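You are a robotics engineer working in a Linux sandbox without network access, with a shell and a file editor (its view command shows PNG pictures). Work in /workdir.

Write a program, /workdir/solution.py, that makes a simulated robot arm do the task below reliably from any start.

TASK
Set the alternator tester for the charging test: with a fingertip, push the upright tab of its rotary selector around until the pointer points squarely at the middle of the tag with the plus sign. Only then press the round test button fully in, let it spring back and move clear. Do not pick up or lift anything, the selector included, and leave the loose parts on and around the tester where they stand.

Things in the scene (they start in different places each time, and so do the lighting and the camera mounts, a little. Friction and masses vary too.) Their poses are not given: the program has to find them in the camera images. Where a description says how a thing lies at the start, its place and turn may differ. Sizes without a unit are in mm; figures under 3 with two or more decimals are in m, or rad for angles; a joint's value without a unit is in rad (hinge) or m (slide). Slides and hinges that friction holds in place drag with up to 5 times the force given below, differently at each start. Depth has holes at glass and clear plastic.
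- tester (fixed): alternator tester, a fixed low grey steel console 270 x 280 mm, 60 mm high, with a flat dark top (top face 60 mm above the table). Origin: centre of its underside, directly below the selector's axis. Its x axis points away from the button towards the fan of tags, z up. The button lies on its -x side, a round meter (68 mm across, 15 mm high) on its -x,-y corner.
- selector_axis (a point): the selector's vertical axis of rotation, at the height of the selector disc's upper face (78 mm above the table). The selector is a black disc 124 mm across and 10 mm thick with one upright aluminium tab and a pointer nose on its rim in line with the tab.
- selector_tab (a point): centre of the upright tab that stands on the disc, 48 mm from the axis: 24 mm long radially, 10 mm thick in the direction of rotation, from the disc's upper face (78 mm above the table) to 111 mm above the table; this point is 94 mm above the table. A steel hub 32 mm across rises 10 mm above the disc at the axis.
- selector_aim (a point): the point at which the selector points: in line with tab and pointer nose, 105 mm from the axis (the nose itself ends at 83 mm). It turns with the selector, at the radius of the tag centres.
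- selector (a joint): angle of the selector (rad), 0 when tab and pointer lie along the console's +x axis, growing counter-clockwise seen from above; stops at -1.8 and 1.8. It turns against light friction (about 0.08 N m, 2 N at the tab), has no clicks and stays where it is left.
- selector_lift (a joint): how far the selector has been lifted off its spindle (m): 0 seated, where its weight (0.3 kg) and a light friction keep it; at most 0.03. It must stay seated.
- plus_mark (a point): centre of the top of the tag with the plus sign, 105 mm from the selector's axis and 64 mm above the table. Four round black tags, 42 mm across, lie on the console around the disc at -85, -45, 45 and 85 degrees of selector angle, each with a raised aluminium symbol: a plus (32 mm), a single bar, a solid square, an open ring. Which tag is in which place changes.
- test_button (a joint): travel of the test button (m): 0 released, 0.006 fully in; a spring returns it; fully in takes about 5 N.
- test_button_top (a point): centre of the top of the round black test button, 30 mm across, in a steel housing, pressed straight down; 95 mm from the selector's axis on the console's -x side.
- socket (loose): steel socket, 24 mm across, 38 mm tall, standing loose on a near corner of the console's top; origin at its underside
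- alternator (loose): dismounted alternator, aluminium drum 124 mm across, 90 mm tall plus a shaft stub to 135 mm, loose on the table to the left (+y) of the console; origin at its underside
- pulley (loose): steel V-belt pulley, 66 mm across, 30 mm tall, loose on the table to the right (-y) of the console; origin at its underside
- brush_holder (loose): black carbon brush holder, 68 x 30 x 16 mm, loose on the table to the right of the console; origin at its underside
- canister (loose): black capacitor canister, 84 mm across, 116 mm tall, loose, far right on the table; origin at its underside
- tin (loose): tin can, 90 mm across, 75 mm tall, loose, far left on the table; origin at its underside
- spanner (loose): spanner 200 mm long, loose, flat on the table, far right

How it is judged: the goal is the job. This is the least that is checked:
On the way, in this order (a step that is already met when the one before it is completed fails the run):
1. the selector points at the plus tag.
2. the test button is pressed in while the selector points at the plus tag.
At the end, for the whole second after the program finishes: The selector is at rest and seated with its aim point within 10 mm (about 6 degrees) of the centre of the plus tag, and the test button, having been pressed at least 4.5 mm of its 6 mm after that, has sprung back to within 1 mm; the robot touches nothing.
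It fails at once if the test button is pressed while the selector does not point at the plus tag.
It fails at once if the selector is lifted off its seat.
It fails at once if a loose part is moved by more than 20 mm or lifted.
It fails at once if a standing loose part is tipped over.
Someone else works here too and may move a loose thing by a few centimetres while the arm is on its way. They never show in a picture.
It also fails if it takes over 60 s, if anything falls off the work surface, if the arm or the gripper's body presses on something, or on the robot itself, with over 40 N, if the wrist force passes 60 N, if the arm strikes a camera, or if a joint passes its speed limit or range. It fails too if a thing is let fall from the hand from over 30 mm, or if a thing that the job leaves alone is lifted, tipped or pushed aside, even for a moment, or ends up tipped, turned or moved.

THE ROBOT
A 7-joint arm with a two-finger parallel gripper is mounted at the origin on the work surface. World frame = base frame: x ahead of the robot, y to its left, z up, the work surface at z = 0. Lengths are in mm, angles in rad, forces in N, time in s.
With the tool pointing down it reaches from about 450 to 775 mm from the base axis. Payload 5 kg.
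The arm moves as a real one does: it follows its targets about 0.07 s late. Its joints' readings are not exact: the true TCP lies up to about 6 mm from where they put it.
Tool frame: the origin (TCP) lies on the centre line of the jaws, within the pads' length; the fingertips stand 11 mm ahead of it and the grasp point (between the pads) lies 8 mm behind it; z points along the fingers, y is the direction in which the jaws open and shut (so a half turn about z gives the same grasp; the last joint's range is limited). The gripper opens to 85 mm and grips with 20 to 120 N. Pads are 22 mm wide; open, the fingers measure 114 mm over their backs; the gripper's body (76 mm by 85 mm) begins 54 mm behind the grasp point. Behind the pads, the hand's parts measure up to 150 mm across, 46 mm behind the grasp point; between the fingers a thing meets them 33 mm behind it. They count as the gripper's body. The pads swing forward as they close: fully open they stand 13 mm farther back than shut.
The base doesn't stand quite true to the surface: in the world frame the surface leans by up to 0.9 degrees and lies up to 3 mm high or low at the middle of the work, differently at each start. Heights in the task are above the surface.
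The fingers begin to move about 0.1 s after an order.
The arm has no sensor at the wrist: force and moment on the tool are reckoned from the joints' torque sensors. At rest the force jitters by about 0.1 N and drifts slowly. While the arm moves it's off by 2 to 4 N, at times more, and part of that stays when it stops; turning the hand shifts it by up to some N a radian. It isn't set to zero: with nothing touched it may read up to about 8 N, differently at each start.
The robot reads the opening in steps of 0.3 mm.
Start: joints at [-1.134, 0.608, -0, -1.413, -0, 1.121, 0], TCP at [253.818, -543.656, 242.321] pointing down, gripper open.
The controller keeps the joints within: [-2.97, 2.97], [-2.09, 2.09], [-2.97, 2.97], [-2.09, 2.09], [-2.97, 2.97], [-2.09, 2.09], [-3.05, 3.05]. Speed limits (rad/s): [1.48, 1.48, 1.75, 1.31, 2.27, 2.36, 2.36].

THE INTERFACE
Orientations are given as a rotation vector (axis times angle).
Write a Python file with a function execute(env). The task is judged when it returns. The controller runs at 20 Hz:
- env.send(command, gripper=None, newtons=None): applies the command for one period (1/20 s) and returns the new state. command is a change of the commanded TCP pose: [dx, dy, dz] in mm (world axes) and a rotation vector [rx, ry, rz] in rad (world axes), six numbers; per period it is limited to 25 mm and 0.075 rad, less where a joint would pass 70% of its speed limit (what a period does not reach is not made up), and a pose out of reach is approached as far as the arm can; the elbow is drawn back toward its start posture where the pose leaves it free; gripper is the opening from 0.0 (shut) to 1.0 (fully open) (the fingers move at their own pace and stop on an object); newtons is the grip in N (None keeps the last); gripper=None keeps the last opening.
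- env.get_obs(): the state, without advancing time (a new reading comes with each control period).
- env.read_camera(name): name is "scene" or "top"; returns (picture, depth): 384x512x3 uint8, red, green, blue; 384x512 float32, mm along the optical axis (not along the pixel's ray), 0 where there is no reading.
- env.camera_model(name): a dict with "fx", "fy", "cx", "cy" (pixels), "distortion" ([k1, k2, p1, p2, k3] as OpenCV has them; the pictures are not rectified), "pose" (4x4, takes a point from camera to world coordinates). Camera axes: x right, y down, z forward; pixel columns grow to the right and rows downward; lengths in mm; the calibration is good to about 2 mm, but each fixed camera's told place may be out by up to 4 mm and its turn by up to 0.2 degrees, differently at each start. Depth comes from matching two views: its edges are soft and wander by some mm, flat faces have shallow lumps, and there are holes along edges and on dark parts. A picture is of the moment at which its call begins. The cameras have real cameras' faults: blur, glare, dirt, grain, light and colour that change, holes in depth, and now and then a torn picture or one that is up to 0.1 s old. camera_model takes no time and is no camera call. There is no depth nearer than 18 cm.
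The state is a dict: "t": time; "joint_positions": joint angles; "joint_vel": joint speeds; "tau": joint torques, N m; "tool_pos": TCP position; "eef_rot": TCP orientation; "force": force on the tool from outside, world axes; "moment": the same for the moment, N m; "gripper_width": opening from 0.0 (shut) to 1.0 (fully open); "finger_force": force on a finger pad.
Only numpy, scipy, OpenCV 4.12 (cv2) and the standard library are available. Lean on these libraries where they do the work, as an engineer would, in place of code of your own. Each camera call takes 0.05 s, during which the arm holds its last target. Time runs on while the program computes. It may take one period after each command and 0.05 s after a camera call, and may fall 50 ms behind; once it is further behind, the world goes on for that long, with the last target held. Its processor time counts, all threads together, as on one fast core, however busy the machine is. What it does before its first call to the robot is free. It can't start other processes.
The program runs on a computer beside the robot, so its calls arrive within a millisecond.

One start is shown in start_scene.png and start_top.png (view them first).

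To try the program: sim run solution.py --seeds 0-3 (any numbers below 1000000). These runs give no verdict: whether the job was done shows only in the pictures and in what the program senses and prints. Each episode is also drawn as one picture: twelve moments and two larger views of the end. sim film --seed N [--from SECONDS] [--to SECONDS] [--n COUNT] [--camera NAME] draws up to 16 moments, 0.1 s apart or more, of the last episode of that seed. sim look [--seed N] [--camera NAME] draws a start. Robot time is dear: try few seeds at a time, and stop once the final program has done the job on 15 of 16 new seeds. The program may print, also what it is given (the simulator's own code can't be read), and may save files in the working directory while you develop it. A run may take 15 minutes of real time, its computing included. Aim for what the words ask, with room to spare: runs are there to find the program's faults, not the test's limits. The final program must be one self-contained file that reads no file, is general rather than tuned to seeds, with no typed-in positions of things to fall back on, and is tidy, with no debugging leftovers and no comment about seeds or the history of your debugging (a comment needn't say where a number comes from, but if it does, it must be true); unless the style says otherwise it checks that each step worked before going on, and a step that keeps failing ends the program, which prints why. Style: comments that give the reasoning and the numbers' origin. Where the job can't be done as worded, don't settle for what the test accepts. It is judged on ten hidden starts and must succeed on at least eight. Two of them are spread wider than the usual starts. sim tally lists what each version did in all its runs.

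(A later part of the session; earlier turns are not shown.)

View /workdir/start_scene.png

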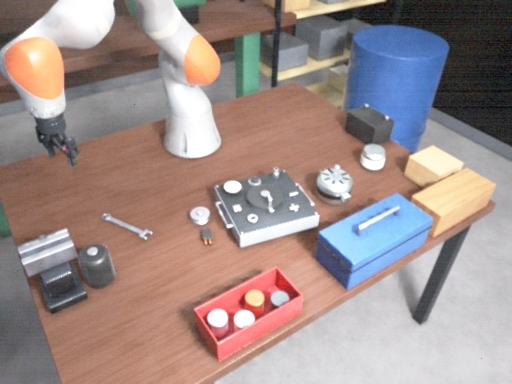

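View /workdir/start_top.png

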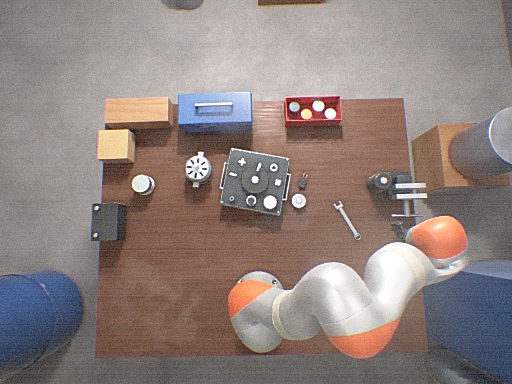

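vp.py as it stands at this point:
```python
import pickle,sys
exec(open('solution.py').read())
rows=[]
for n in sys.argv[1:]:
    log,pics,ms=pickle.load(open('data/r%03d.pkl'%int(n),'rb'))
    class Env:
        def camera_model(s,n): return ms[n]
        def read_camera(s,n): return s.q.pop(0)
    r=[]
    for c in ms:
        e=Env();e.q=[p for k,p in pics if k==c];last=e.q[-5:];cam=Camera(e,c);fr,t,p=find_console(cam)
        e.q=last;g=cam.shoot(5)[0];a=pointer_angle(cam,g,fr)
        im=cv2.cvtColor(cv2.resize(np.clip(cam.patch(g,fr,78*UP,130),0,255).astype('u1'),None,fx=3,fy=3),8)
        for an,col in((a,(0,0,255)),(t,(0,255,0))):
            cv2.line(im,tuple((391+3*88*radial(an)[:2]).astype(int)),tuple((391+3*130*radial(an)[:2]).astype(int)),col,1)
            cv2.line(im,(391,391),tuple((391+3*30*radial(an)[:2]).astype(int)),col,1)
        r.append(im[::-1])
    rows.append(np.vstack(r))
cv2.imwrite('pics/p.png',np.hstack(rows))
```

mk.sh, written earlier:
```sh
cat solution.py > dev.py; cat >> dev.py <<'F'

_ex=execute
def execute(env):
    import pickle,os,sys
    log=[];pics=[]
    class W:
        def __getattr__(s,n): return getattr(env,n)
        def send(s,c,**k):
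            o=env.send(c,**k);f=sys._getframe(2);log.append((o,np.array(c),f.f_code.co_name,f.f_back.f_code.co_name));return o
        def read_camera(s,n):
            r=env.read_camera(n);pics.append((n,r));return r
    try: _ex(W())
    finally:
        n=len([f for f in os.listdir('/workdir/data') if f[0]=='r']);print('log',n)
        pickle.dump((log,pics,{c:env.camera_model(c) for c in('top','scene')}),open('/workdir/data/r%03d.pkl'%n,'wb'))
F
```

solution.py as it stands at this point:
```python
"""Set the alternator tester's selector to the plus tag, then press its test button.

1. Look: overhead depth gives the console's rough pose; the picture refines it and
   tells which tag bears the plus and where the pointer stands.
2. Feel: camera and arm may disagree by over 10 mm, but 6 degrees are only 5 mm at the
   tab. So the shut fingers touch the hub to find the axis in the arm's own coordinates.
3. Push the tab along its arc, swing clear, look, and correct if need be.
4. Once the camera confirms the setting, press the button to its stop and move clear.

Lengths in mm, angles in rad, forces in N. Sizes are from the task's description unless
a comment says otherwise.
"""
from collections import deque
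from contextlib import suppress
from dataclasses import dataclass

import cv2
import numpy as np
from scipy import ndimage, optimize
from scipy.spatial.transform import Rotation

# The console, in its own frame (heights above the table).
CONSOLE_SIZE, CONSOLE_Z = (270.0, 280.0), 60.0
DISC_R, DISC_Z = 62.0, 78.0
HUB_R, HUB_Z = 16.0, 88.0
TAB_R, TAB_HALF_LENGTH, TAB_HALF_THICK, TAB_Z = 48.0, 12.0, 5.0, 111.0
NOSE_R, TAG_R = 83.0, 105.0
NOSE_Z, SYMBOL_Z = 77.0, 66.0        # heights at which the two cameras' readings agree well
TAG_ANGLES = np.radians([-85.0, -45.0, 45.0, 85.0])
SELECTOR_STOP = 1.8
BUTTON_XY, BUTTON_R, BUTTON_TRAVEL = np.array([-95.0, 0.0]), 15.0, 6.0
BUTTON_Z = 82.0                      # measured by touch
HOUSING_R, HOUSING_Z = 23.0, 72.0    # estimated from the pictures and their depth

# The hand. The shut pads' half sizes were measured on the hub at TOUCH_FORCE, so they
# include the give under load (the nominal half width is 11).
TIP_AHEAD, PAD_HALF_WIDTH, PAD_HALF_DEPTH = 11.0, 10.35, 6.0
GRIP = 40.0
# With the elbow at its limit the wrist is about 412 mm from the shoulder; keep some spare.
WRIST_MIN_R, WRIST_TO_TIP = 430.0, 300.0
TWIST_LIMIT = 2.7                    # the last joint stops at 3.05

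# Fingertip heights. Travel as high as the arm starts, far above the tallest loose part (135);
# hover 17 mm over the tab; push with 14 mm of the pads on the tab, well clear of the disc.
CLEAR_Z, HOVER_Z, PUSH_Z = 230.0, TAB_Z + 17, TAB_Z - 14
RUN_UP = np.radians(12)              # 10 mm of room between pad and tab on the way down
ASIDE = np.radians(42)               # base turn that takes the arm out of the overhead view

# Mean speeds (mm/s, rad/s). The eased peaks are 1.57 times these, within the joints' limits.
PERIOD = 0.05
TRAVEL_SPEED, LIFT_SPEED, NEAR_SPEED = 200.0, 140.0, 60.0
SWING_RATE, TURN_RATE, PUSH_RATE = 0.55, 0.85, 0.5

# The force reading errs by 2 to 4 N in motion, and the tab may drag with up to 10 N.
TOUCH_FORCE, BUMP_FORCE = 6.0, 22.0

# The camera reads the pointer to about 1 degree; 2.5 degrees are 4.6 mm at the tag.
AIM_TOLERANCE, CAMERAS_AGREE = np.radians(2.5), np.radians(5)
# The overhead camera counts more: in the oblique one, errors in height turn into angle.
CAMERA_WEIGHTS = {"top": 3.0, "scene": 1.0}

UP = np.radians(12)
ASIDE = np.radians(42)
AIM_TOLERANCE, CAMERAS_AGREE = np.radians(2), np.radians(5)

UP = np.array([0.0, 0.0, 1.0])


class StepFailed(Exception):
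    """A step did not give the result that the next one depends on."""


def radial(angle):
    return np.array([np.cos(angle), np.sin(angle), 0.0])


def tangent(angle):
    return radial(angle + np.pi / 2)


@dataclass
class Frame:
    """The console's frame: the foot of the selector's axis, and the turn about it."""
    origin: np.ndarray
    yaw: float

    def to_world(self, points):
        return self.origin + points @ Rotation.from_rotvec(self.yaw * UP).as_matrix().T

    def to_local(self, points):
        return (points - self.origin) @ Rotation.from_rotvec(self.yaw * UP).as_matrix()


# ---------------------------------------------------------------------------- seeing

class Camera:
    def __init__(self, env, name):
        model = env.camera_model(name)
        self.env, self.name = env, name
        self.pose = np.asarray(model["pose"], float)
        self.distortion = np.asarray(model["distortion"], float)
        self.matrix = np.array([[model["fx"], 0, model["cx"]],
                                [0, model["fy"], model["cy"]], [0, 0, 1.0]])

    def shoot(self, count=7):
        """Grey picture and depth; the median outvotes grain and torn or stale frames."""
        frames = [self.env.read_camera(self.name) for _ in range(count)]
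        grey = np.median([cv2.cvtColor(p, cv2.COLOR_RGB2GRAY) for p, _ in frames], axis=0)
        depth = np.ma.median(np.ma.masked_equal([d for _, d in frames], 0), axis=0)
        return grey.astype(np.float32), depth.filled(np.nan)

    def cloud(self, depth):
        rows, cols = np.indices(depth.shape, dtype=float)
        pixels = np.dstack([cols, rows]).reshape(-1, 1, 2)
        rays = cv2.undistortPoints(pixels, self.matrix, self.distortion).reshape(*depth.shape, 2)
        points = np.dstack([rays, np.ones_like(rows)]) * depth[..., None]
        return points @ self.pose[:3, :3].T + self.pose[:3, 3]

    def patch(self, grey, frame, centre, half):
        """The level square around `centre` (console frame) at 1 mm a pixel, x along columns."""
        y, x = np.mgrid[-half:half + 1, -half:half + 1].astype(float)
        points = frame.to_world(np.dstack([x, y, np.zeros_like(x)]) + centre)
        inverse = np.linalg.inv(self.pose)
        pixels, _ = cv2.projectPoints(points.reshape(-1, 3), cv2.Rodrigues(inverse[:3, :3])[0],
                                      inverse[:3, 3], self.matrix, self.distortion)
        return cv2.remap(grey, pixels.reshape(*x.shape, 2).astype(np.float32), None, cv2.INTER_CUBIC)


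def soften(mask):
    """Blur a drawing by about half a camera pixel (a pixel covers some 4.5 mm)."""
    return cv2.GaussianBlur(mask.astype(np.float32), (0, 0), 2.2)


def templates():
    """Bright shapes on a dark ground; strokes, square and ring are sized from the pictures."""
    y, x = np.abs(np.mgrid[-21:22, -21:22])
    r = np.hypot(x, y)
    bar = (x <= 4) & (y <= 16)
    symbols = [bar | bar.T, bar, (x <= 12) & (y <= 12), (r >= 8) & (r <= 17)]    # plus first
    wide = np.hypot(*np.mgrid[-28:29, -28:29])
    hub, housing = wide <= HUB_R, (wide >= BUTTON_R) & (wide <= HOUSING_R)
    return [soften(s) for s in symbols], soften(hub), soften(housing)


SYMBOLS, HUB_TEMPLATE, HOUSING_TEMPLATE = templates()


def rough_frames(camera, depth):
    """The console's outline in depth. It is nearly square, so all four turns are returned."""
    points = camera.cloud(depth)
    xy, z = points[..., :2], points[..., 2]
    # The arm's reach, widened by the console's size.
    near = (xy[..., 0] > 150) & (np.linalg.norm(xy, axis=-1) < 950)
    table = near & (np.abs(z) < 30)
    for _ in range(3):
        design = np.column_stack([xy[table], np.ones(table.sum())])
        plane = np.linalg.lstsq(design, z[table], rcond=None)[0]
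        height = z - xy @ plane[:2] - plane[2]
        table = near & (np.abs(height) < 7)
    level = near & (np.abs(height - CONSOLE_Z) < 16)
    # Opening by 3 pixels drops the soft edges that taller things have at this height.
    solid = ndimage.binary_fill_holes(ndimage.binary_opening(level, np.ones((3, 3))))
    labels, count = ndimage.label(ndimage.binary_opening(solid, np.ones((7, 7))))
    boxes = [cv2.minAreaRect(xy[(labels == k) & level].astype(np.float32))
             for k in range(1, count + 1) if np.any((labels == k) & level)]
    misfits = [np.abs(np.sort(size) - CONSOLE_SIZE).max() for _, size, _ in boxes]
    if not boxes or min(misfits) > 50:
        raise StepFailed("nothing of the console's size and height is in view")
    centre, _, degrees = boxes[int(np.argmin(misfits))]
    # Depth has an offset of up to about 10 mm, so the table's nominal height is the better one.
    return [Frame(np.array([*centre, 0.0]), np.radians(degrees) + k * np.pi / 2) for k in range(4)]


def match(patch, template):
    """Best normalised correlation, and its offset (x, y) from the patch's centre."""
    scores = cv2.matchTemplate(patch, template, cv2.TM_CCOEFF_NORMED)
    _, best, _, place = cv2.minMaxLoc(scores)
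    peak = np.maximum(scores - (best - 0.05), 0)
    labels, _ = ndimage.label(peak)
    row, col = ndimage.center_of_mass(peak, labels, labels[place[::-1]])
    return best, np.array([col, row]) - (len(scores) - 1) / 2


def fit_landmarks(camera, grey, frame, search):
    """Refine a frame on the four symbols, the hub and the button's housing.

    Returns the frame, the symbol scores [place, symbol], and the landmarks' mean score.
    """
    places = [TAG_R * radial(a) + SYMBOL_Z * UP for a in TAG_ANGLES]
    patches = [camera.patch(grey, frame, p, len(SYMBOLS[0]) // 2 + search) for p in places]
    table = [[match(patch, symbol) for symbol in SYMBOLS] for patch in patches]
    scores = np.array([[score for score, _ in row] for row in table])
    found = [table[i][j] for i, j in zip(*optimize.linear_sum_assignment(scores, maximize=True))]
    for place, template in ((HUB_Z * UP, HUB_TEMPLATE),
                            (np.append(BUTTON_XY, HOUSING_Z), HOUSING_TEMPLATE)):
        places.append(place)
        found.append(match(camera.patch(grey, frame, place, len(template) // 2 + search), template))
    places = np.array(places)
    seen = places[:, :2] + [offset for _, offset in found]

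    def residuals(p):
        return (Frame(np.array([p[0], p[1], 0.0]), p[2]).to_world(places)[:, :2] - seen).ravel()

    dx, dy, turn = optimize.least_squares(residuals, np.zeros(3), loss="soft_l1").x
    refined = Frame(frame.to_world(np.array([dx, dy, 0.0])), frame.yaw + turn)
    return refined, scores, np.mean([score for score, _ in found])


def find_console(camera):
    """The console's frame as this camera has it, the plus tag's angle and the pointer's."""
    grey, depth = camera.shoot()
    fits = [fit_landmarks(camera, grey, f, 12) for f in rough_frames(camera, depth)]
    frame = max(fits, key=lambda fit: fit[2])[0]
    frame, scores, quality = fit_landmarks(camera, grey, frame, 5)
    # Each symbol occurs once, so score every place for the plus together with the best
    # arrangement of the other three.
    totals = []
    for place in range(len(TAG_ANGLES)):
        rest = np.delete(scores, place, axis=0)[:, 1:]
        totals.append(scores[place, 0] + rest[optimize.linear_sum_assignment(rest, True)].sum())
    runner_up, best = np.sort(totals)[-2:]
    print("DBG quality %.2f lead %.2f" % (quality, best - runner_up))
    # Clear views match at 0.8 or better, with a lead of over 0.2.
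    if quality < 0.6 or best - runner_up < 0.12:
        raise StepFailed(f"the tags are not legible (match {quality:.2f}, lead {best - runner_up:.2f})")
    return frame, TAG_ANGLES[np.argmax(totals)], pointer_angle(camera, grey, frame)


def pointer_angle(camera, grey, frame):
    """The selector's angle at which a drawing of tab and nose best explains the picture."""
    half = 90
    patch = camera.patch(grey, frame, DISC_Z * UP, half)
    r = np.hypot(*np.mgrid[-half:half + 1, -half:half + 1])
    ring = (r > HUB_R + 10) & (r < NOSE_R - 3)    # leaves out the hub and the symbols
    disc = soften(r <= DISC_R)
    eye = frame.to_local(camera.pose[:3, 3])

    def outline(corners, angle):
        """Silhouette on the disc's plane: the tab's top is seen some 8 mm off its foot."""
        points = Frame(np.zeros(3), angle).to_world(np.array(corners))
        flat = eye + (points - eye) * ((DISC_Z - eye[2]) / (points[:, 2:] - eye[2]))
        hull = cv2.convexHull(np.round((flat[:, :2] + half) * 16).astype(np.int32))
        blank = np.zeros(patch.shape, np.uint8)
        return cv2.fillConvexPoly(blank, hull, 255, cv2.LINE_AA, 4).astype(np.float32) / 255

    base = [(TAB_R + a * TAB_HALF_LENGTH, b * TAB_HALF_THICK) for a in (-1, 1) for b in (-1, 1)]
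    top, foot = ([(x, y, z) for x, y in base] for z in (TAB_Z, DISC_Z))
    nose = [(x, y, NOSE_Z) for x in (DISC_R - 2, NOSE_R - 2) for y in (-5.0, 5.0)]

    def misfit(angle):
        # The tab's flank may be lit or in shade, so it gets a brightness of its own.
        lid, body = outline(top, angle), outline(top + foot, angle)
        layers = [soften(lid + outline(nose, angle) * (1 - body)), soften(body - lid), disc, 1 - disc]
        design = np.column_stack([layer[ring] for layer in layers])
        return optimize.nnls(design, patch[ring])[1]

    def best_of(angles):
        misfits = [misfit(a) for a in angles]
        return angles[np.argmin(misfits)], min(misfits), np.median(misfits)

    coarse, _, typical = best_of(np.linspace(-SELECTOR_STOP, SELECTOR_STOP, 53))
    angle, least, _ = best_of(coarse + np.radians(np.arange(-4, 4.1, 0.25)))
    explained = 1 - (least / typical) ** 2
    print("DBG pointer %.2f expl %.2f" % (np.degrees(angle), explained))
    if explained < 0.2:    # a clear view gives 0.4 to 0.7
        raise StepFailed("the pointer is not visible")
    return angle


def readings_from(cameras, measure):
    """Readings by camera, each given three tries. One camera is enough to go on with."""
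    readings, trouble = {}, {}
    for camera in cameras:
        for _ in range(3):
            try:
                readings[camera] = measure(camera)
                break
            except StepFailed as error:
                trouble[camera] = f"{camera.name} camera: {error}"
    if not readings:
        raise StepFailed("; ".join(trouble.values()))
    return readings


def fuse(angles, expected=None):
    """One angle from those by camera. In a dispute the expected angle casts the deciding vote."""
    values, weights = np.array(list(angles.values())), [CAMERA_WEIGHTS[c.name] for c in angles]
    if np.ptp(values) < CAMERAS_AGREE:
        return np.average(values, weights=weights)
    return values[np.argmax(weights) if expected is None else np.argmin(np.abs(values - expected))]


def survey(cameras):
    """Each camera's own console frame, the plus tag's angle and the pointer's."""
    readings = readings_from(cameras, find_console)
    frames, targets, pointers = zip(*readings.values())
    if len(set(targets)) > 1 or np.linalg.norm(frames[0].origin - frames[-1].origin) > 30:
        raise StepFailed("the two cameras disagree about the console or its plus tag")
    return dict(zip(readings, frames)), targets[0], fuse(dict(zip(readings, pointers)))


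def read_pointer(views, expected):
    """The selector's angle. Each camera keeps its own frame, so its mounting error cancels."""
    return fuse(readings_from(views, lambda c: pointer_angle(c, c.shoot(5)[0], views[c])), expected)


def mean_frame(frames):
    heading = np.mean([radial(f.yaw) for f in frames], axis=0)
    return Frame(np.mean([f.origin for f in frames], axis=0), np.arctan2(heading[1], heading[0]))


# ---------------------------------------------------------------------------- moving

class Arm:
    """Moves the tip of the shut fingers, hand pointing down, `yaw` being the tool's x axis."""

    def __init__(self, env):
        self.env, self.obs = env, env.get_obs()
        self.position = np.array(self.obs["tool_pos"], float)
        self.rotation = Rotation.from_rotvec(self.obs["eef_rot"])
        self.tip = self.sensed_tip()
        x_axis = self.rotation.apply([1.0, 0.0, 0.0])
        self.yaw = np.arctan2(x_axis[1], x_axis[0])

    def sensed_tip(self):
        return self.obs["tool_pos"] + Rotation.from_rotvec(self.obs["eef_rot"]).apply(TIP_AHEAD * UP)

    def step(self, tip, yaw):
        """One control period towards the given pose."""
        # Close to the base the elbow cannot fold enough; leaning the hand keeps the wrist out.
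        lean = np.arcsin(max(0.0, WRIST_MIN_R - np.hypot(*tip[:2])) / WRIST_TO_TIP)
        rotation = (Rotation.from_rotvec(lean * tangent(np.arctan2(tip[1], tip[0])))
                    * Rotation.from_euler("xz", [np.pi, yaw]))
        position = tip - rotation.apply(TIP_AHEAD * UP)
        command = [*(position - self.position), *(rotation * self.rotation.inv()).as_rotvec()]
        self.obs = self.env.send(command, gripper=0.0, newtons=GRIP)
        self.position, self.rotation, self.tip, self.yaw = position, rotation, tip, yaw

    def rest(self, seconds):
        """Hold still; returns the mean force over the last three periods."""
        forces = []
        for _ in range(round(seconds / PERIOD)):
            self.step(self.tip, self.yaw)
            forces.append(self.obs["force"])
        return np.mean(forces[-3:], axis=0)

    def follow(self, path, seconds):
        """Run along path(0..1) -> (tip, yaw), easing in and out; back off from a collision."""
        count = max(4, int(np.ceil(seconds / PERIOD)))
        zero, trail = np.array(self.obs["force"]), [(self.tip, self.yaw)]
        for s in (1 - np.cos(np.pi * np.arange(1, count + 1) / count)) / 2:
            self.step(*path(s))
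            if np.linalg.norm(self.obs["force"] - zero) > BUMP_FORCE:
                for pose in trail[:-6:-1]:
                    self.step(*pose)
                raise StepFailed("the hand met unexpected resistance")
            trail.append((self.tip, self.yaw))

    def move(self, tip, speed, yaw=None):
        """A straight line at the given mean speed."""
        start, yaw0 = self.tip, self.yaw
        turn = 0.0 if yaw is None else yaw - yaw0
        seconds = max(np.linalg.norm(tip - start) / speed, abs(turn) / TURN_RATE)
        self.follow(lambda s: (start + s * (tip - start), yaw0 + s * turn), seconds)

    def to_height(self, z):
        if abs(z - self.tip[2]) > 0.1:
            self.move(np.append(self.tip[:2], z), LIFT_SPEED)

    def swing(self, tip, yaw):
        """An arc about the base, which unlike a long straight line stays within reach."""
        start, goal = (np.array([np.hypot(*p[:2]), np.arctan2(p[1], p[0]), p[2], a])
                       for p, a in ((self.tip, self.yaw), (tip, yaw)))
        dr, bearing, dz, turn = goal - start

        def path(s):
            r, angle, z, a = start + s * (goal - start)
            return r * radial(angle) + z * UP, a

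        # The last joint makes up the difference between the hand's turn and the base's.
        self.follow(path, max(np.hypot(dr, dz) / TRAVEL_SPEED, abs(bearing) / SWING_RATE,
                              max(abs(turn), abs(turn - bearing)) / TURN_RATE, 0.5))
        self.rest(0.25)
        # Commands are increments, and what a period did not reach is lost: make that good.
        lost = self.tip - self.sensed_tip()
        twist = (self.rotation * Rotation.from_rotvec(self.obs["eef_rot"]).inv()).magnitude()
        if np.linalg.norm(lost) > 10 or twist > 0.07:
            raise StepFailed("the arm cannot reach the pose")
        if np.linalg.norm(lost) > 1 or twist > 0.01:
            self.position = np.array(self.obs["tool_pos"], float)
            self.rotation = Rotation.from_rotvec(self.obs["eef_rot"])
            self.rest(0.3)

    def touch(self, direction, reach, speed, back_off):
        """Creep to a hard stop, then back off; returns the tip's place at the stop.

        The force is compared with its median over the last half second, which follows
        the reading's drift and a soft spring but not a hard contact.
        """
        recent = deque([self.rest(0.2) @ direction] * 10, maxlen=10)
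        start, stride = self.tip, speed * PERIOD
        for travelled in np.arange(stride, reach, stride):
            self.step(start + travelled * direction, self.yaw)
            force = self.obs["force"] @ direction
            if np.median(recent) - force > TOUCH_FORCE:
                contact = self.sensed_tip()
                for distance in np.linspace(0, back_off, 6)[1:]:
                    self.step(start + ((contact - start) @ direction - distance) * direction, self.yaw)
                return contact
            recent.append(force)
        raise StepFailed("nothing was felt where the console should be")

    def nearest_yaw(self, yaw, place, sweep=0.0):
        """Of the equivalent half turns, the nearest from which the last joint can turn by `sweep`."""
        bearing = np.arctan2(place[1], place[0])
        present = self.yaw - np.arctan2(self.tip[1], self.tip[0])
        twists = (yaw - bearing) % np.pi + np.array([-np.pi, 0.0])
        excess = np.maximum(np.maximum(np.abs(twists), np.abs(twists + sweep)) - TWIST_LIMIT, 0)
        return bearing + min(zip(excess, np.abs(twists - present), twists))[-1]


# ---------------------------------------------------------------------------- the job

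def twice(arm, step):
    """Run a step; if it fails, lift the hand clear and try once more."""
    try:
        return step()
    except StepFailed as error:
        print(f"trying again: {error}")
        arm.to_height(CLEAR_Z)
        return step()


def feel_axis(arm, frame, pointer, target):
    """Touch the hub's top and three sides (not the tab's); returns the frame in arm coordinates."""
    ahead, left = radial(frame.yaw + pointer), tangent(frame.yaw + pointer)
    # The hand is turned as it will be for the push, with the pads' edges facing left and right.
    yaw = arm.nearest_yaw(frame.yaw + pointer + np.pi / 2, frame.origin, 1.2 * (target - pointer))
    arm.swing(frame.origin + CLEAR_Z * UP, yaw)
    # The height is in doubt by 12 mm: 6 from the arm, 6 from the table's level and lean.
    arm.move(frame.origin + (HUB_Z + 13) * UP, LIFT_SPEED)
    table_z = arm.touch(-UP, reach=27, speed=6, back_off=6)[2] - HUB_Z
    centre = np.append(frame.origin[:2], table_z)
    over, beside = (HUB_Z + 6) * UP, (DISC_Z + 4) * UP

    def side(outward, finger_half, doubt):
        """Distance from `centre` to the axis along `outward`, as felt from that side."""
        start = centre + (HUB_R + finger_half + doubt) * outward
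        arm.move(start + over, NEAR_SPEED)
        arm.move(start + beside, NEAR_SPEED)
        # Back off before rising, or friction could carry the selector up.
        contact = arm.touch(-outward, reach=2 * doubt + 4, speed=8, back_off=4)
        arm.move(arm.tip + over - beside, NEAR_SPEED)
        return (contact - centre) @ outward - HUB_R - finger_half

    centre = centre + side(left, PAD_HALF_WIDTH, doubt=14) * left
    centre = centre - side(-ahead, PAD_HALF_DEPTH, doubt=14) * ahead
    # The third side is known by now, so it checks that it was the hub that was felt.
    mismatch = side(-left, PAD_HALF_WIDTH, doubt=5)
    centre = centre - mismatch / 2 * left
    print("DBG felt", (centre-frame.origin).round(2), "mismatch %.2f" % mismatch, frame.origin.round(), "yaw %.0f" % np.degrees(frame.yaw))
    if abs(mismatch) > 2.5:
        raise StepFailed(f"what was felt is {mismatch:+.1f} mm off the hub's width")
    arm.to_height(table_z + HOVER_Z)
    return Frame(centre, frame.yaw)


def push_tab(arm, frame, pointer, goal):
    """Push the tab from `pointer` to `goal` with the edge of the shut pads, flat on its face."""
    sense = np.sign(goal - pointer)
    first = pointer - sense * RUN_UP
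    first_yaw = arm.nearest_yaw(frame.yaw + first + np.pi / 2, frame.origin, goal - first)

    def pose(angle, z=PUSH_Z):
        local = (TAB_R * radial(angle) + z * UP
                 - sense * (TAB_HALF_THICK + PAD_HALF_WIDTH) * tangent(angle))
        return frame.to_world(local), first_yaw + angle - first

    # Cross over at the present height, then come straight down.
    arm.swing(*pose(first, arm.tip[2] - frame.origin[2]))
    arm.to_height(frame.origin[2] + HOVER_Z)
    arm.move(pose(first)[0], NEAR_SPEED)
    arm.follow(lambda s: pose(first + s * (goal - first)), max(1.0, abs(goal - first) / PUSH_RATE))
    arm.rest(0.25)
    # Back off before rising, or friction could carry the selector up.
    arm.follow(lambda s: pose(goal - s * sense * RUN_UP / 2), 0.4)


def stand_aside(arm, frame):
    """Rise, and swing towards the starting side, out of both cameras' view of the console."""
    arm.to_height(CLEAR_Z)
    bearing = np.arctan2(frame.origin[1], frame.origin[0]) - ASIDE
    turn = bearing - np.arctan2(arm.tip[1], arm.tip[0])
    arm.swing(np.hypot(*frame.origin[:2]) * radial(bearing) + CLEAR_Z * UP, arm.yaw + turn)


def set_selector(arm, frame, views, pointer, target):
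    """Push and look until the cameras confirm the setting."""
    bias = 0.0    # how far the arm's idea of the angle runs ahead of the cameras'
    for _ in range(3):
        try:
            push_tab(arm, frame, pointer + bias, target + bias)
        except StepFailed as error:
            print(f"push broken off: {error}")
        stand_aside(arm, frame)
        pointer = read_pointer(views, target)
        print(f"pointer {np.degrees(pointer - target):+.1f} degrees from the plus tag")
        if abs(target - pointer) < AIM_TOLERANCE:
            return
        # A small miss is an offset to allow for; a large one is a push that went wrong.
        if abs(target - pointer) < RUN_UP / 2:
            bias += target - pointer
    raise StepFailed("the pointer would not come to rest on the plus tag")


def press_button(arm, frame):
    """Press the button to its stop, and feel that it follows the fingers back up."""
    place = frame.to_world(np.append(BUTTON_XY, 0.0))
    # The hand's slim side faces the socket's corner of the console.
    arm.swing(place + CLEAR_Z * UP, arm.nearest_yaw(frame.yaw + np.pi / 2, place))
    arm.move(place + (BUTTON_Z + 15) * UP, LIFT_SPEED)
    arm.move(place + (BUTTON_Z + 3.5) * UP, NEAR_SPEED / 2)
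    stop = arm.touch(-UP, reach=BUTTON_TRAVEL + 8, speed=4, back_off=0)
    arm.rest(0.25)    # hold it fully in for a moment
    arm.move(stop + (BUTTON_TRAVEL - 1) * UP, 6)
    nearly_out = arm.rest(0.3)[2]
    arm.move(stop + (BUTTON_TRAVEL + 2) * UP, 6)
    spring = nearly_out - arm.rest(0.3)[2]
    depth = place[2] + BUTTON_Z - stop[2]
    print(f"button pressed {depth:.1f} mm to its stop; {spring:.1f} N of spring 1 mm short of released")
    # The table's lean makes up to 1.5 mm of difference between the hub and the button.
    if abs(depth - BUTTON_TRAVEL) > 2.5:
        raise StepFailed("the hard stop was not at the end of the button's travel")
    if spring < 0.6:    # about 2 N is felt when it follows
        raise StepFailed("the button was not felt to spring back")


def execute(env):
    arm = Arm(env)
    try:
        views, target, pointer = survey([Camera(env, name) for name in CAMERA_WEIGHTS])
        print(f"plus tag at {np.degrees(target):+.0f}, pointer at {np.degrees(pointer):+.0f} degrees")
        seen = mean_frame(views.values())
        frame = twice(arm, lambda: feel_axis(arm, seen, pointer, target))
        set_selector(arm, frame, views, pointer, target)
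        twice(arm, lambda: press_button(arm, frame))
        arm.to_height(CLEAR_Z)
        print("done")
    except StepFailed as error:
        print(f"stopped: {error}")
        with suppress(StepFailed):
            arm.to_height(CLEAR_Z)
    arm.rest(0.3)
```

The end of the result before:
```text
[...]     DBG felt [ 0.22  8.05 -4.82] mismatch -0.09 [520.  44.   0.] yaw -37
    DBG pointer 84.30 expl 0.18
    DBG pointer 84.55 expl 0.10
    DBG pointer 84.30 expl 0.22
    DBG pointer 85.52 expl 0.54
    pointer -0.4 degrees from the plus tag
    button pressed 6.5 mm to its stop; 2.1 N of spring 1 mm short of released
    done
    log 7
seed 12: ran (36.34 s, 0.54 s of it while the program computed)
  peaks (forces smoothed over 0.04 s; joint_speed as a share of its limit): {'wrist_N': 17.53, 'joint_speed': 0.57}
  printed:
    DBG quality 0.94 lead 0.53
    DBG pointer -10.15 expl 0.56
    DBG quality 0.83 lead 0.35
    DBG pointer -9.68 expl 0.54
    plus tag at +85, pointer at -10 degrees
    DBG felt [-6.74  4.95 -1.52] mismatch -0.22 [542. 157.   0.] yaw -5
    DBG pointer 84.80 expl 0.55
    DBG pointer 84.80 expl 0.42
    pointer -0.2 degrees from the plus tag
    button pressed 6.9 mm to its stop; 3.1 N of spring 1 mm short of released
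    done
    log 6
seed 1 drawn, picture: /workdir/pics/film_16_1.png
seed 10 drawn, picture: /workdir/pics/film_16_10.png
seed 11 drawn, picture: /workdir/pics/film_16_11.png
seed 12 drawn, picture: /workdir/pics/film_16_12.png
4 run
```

```bash
cd /workdir; python3 - <<'E'
import pickle,numpy as np
np.set_printoptions(suppress=True,precision=2)
log=pickle.load(open('data/r004.pkl','rb'))[0]
for o,c,f,g in log[300::8]: print('%.2f'%o['t'],f,g,o['tool_pos'],o['joint_positions'],c[5].round(3))
log,pics,ms=pickle.load(open('data/r007.pkl','rb'))
import cv2
t=[p[0][130:230,190:290] for k,p in pics if k=='top'];print(len(t))
cv2.imwrite('pics/t.png',cv2.resize(np.vstack([np.hstack(t[i:i+5]) for i in (0,7,12,17)])[...,::-1],None,fx=4,fy=4,interpolation=2))
E
```

View /workdir/pics/t.png

```text
16.18 follow move [ 594.51 -110.85  102.57] [-0.19  0.8   0.01 -1.48 -0.01  0.86 -2.22] 0.0
16.57 follow move [ 621.14 -122.45  102.51] [-0.2   0.85  0.   -1.38 -0.    0.91 -2.23] 0.0
16.98 rest touch [ 622.07 -122.83   90.49] [-0.2   0.87  0.   -1.37 -0.    0.89 -2.23] 0.0
17.38 touch side [ 620.88 -120.43   90.54] [-0.19  0.87  0.   -1.38 -0.    0.89 -2.23] 0.0
17.77 touch side [ 619.84 -118.54   90.69] [-0.19  0.87  0.   -1.39 -0.    0.89 -2.23] 0.0
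18.18 follow move [ 621.64 -122.01   99.34] [-0.2   0.86  0.   -1.37 -0.    0.91 -2.23] 0.0
18.57 follow swing [ 623.25 -116.55  136.73] [-0.19  0.81  0.01 -1.36 -0.01  0.97 -2.24] 0.023
18.98 rest swing [635.59 -53.25 136.53] [-0.11  0.82  0.05 -1.35 -0.04  0.98 -2.3 ] 0.0
19.38 follow move [635.79 -52.84 131.85] [-0.11  0.82  0.04 -1.35 -0.04  0.97 -2.31] 0.0
19.77 follow push_tab [635.55 -52.81 105.73] [-0.1   0.86  0.03 -1.36 -0.03  0.93 -2.31] -0.001
20.18 follow push_tab [637.66 -54.21 105.54] [-0.1   0.86  0.02 -1.35 -0.02  0.93 -2.27] -0.013
20.57 follow push_tab [643.19 -58.9  105.54] [-0.08  0.88 -0.02 -1.32  0.01  0.94 -2.16] -0.024
20.98 follow push_tab [650.23 -67.33 105.48] [-0.07  0.89 -0.06 -1.29  0.06  0.96 -1.97] -0.033
21.38 follow push_tab [656.23 -80.21 105.48] [-0.06  0.91 -0.11 -1.26  0.11  0.98 -1.74] -0.038
21.77 follow push_tab [658.4  -95.67 105.49] [-0.05  0.92 -0.16 -1.25  0.15  0.99 -1.47] -0.039
22.18 follow push_tab [ 655.86 -110.84  105.53] [-0.05  0.92 -0.2  -1.25  0.19  0.99 -1.21] -0.036
22.57 follow push_tab [ 649.92 -122.97  105.56] [-0.06  0.92 -0.23 -1.26  0.22  0.98 -0.98] -0.029
22.98 follow push_tab [ 643.43 -130.85  105.59] [-0.06  0.91 -0.23 -1.28  0.22  0.98 -0.8 ] -0.019
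23.38 follow push_tab [ 639.05 -134.66  105.59] [-0.08  0.9  -0.22 -1.3   0.21  0.97 -0.69] -0.007
23.77 rest push_tab [ 638.15 -135.34  105.59] [-0.09  0.9  -0.2  -1.3   0.19  0.96 -0.65] 0.0
24.18 follow push_tab [ 641.15 -132.79  105.53] [-0.12  0.9  -0.15 -1.29  0.14  0.96 -0.7 ] 0.011
24.57 follow move [ 641.82 -132.07  131.47] [-0.13  0.86 -0.13 -1.28  0.12  1.01 -0.7 ] 0.0
24.98 follow move [ 642.04 -132.13  210.74] [-0.14  0.77 -0.12 -1.23  0.09  1.15 -0.69] 0.0
25.38 follow swing [ 640.19 -137.92  241.05] [-0.15  0.74 -0.1  -1.2   0.08  1.21 -0.68] -0.013
25.77 follow swing [ 584.12 -266.85  240.98] [-0.34  0.71 -0.15 -1.25  0.1   1.19 -0.7 ] -0.042
26.18 follow swing [ 460.36 -418.02  241.01] [-0.6   0.67 -0.22 -1.33  0.15  1.16 -0.71] -0.031
26.57 rest swing [ 394.6  -468.51  241.03] [-0.73  0.65 -0.23 -1.37  0.15  1.14 -0.72] 0.0
26.98 rest execute [ 394.75 -468.38  241.  ] [-0.75  0.64 -0.19 -1.37  0.13  1.14 -0.7 ] 0.0
22
```

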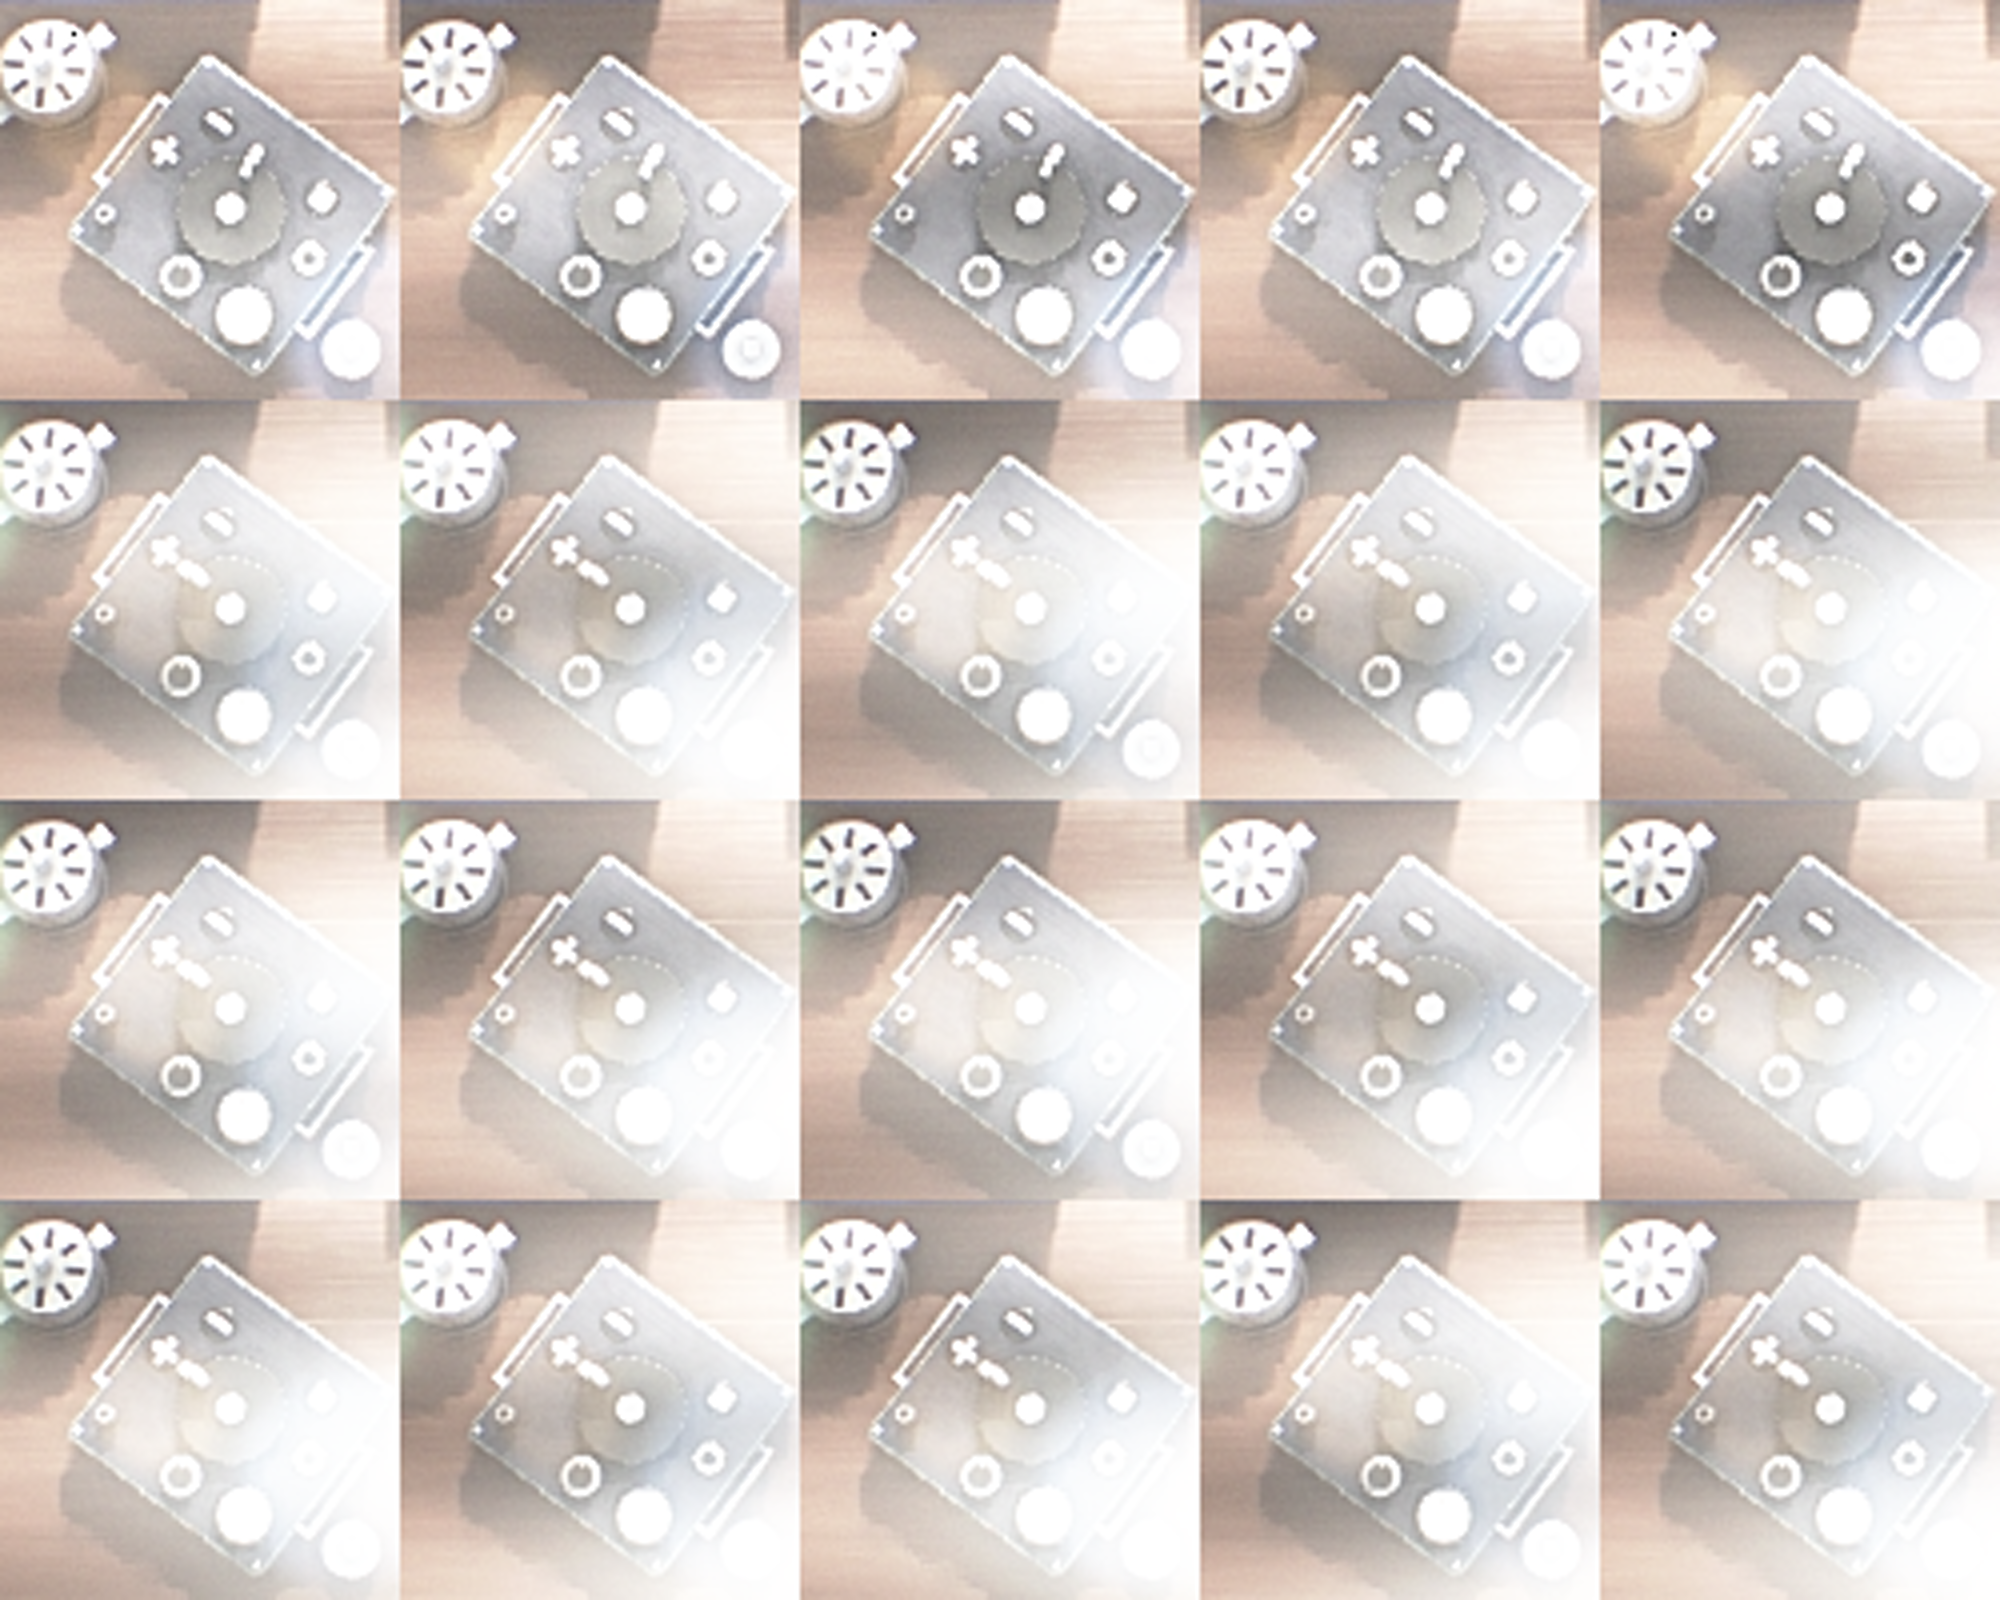

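```bash
cd /workdir; python3 - <<'E'
s=open('solution.py').read()
def rep(a,b):
    global s
    assert s.count(a)==1,a
    s=s.replace(a,b)
def block(a,b,new):
    global s
    i=s.index(a);j=s.index(b,i) if b else len(s)
    s=s[:i]+new+s[j:]
block("    r = np.hypot(*np.mgrid[-half","    eye = ",'''    y, x = np.mgrid[-half:half + 1, -half:half + 1].astype(float)
    r = np.hypot(x, y)
    ring = (r > HUB_R + 10) & (r < NOSE_R - 3)    # leaves out the hub and the symbols
    # The background is the disc plus a smooth (cubic) veil, since glare can be very uneven.
    veil = np.polynomial.polynomial.polyvander2d(x[ring] / half, y[ring] / half, (3, 3))
    background = np.linalg.qr(np.column_stack([veil, soften(r <= DISC_R)[ring]]))[0]

    def detail(image):
        return image[ring] - background @ (background.T @ image[ring])

    seen = detail(patch)
''')
block("        layers = [soften(lid","    def best_of",'''        layers = [lid + outline(nose, angle) * (1 - body), body - lid]
        return optimize.nnls(np.column_stack([detail(soften(a)) for a in layers]), seen)[1]

''')
rep("smooth (cubic) veil","smooth (bicubic) veil")
block("        # The last joint makes up","    def touch(",'''        # The last joint makes up the difference between the hand's turn and the base's.
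        length = np.linalg.norm([dr, dz, bearing * max(start[0], goal[0])])
        self.follow(path, max(length / TRAVEL_SPEED, abs(bearing) / SWING_RATE,
                              max(abs(turn), abs(turn - bearing)) / TURN_RATE, 0.5))
        # Commands are increments, and what a period did not reach is lost: make that good.
        for _ in range(4):
            self.rest(0.25)
            rotation = Rotation.from_rotvec(self.obs["eef_rot"])
            if (np.linalg.norm(self.tip - self.sensed_tip()) < 1
                    and (self.rotation * rotation.inv()).magnitude() < 0.01):
                return
            print("DBG resync")
            self.position, self.rotation = np.array(self.obs["tool_pos"], float), rotation
        raise StepFailed("the arm cannot reach the pose")

''')
rep("The eased peaks are 1.57 times these, within the joints' limits.","The eased peaks are 1.57 times these, which stays within\n# the controller's 25 mm and 0.075 rad a period and 70% of the base joint's speed.")
rep("NEAR_SPEED = 200.0,","NEAR_SPEED = 290.0,")
rep("ASIDE = np.radians(42)               # base turn that takes the arm out of the overhead view","ASIDE = np.radians(55)               # base turn that takes the arm and its glare off the console")
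rep("    bearing = np.arctan2(frame.origin[1], frame.origin[0]) - ASIDE\n","    bearing = max(np.arctan2(frame.origin[1], frame.origin[0]) - ASIDE, arm.start_bearing)\n")
rep("        x_axis = self","        self.start_bearing = np.arctan2(self.tip[1], self.tip[0])\n        x_axis = self")
rep('''f"button pressed {depth:.1f} mm to its stop; {spring:.1f} N of spring 1 mm short of released"''','''f"hard stop {depth:.1f} mm below the button's expected top; {spring:.1f} N of spring 5 mm higher"''')
rep("BUTTON_TRAVEL) > 2.5:","BUTTON_TRAVEL) > 3:")
rep("    if spring < 0.6:    # about 2 N is felt when it follows","    # Spring force this far above the stop (about 2 N) shows both the travel and the return.\n    if spring < 0.6:")
open('solution.py','w').write(s)
E
OMP_NUM_THREADS=1 python3 vp.py 0 1 2 3 5 6 7 | paste - - - - - - | sed 's/DBG //g'; sh mk.sh; sim run dev.py --seeds 10,13,14,15 | grep -v drawn
```

```text
quality 0.92 lead 0.51	pointer -11.90 expl 0.48	pointer 42.38 expl 0.50	quality 0.85 lead 0.40	pointer -12.15 expl 0.61	pointer 39.67 expl 0.73
quality 0.93 lead 0.48	pointer 6.93 expl 0.54	pointer -83.05 expl 0.60	quality 0.79 lead 0.33	pointer 8.18 expl 0.63	pointer -83.55 expl 0.59
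quality 0.94 lead 0.49	pointer 4.47 expl 0.51	pointer 83.05 expl 0.54	quality 0.81 lead 0.24	pointer 4.72 expl 0.58	pointer 84.05 expl 0.53
quality 0.93 lead 0.50	pointer -8.43 expl 0.61	pointer -45.13 expl 0.62	quality 0.85 lead 0.37	pointer -8.43 expl 0.62	pointer -46.35 expl 0.55
quality 0.92 lead 0.51	pointer -11.90 expl 0.48	pointer 44.38 expl 0.53	quality 0.84 lead 0.40	pointer -12.15 expl 0.61	pointer 42.63 expl 0.72
quality 0.94 lead 0.53	pointer -10.15 expl 0.57	pointer 84.80 expl 0.59	quality 0.83 lead 0.35	pointer -9.43 expl 0.59	pointer 84.80 expl 0.37
quality 0.88 lead 0.43	pointer 12.90 expl 0.38	pointer 84.80 expl 0.36	quality 0.85 lead 0.26	pointer 13.87 expl 0.57	pointer 85.27 expl 0.57
seed 10: ran (39.38 s, 0.63 s of it while the program computed)
  peaks (forces smoothed over 0.04 s; joint_speed as a share of its limit): {'wrist_N': 11.81, 'joint_speed': 0.39}
  printed:
    DBG quality 0.92 lead 0.41
    DBG pointer 12.90 expl 0.39
    DBG quality 0.89 lead 0.44
    DBG pointer 13.65 expl 0.60
    plus tag at -85, pointer at +13 degrees
    DBG felt [-0.85  1.37 -2.46] mismatch 0.07 [609. -96.   0.] yaw 14
    DBG pointer -84.55 expl 0.46
    DBG pointer -85.52 expl 0.71
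    pointer +0.2 degrees from the plus tag
    hard stop 4.9 mm below the button's expected top; 0.9 N of spring 5 mm higher
    done
    log 11
seed 13: ran (34.47 s, 0.82 s of it while the program computed)
  peaks (forces smoothed over 0.04 s; joint_speed as a share of its limit): {'wrist_N': 14.77, 'joint_speed': 0.49}
  printed:
    DBG quality 0.94 lead 0.59
    DBG pointer 12.15 expl 0.58
    DBG quality 0.88 lead 0.37
    DBG pointer 12.90 expl 0.54
    plus tag at +45, pointer at +12 degrees
    DBG felt [-5.14  4.88 -2.72] mismatch 0.03 [593.  70.   0.] yaw 8
    DBG pointer 43.88 expl 0.60
    DBG pointer 43.13 expl 0.44
    pointer -1.3 degrees from the plus tag
    hard stop 4.9 mm below the button's expected top; 2.1 N of spring 5 mm higher
    done
    log 9
seed 14: ran (35.78 s, 0.78 s of it while the program computed)
  peaks (forces smoothed over 0.04 s; joint_speed as a share of its limit): {'wrist_N': 12.71, 'joint_speed': 0.45}
  printed:
    DBG quality 0.92 lead 0.49
    DBG pointer 18.83 expl 0.48
    DBG quality 0.88 lead 0.34
    DBG pointer 19.33 expl 0.54
    plus tag at -45, pointer at +19 degrees
    DBG felt [-0.76  0.36 -1.19] mismatch 0.26 [ 524. -135.    0.] yaw 19
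    DBG pointer -44.63 expl 0.36
    DBG pointer -45.13 expl 0.60
    pointer +0.2 degrees from the plus tag
    hard stop 6.1 mm below the button's expected top; 3.3 N of spring 5 mm higher
    done
    log 8
seed 15: ran (35.92 s, 0.72 s of it while the program computed)
  peaks (forces smoothed over 0.04 s; joint_speed as a share of its limit): {'wrist_N': 16.82, 'joint_speed': 0.47}
  printed:
    DBG quality 0.94 lead 0.50
    DBG pointer 7.68 expl 0.51
    DBG quality 0.85 lead 0.32
    DBG pointer 7.43 expl 0.67
    plus tag at -45, pointer at +8 degrees
    DBG felt [-3.84  4.57 -3.32] mismatch -0.07 [541. 112.   0.] yaw 19
    DBG pointer -45.13 expl 0.51
    DBG pointer -44.88 expl 0.56
    pointer -0.1 degrees from the plus tag
    hard stop 6.3 mm below the button's expected top; 2.4 N of spring 5 mm higher
    done
    log 10
4 run
```

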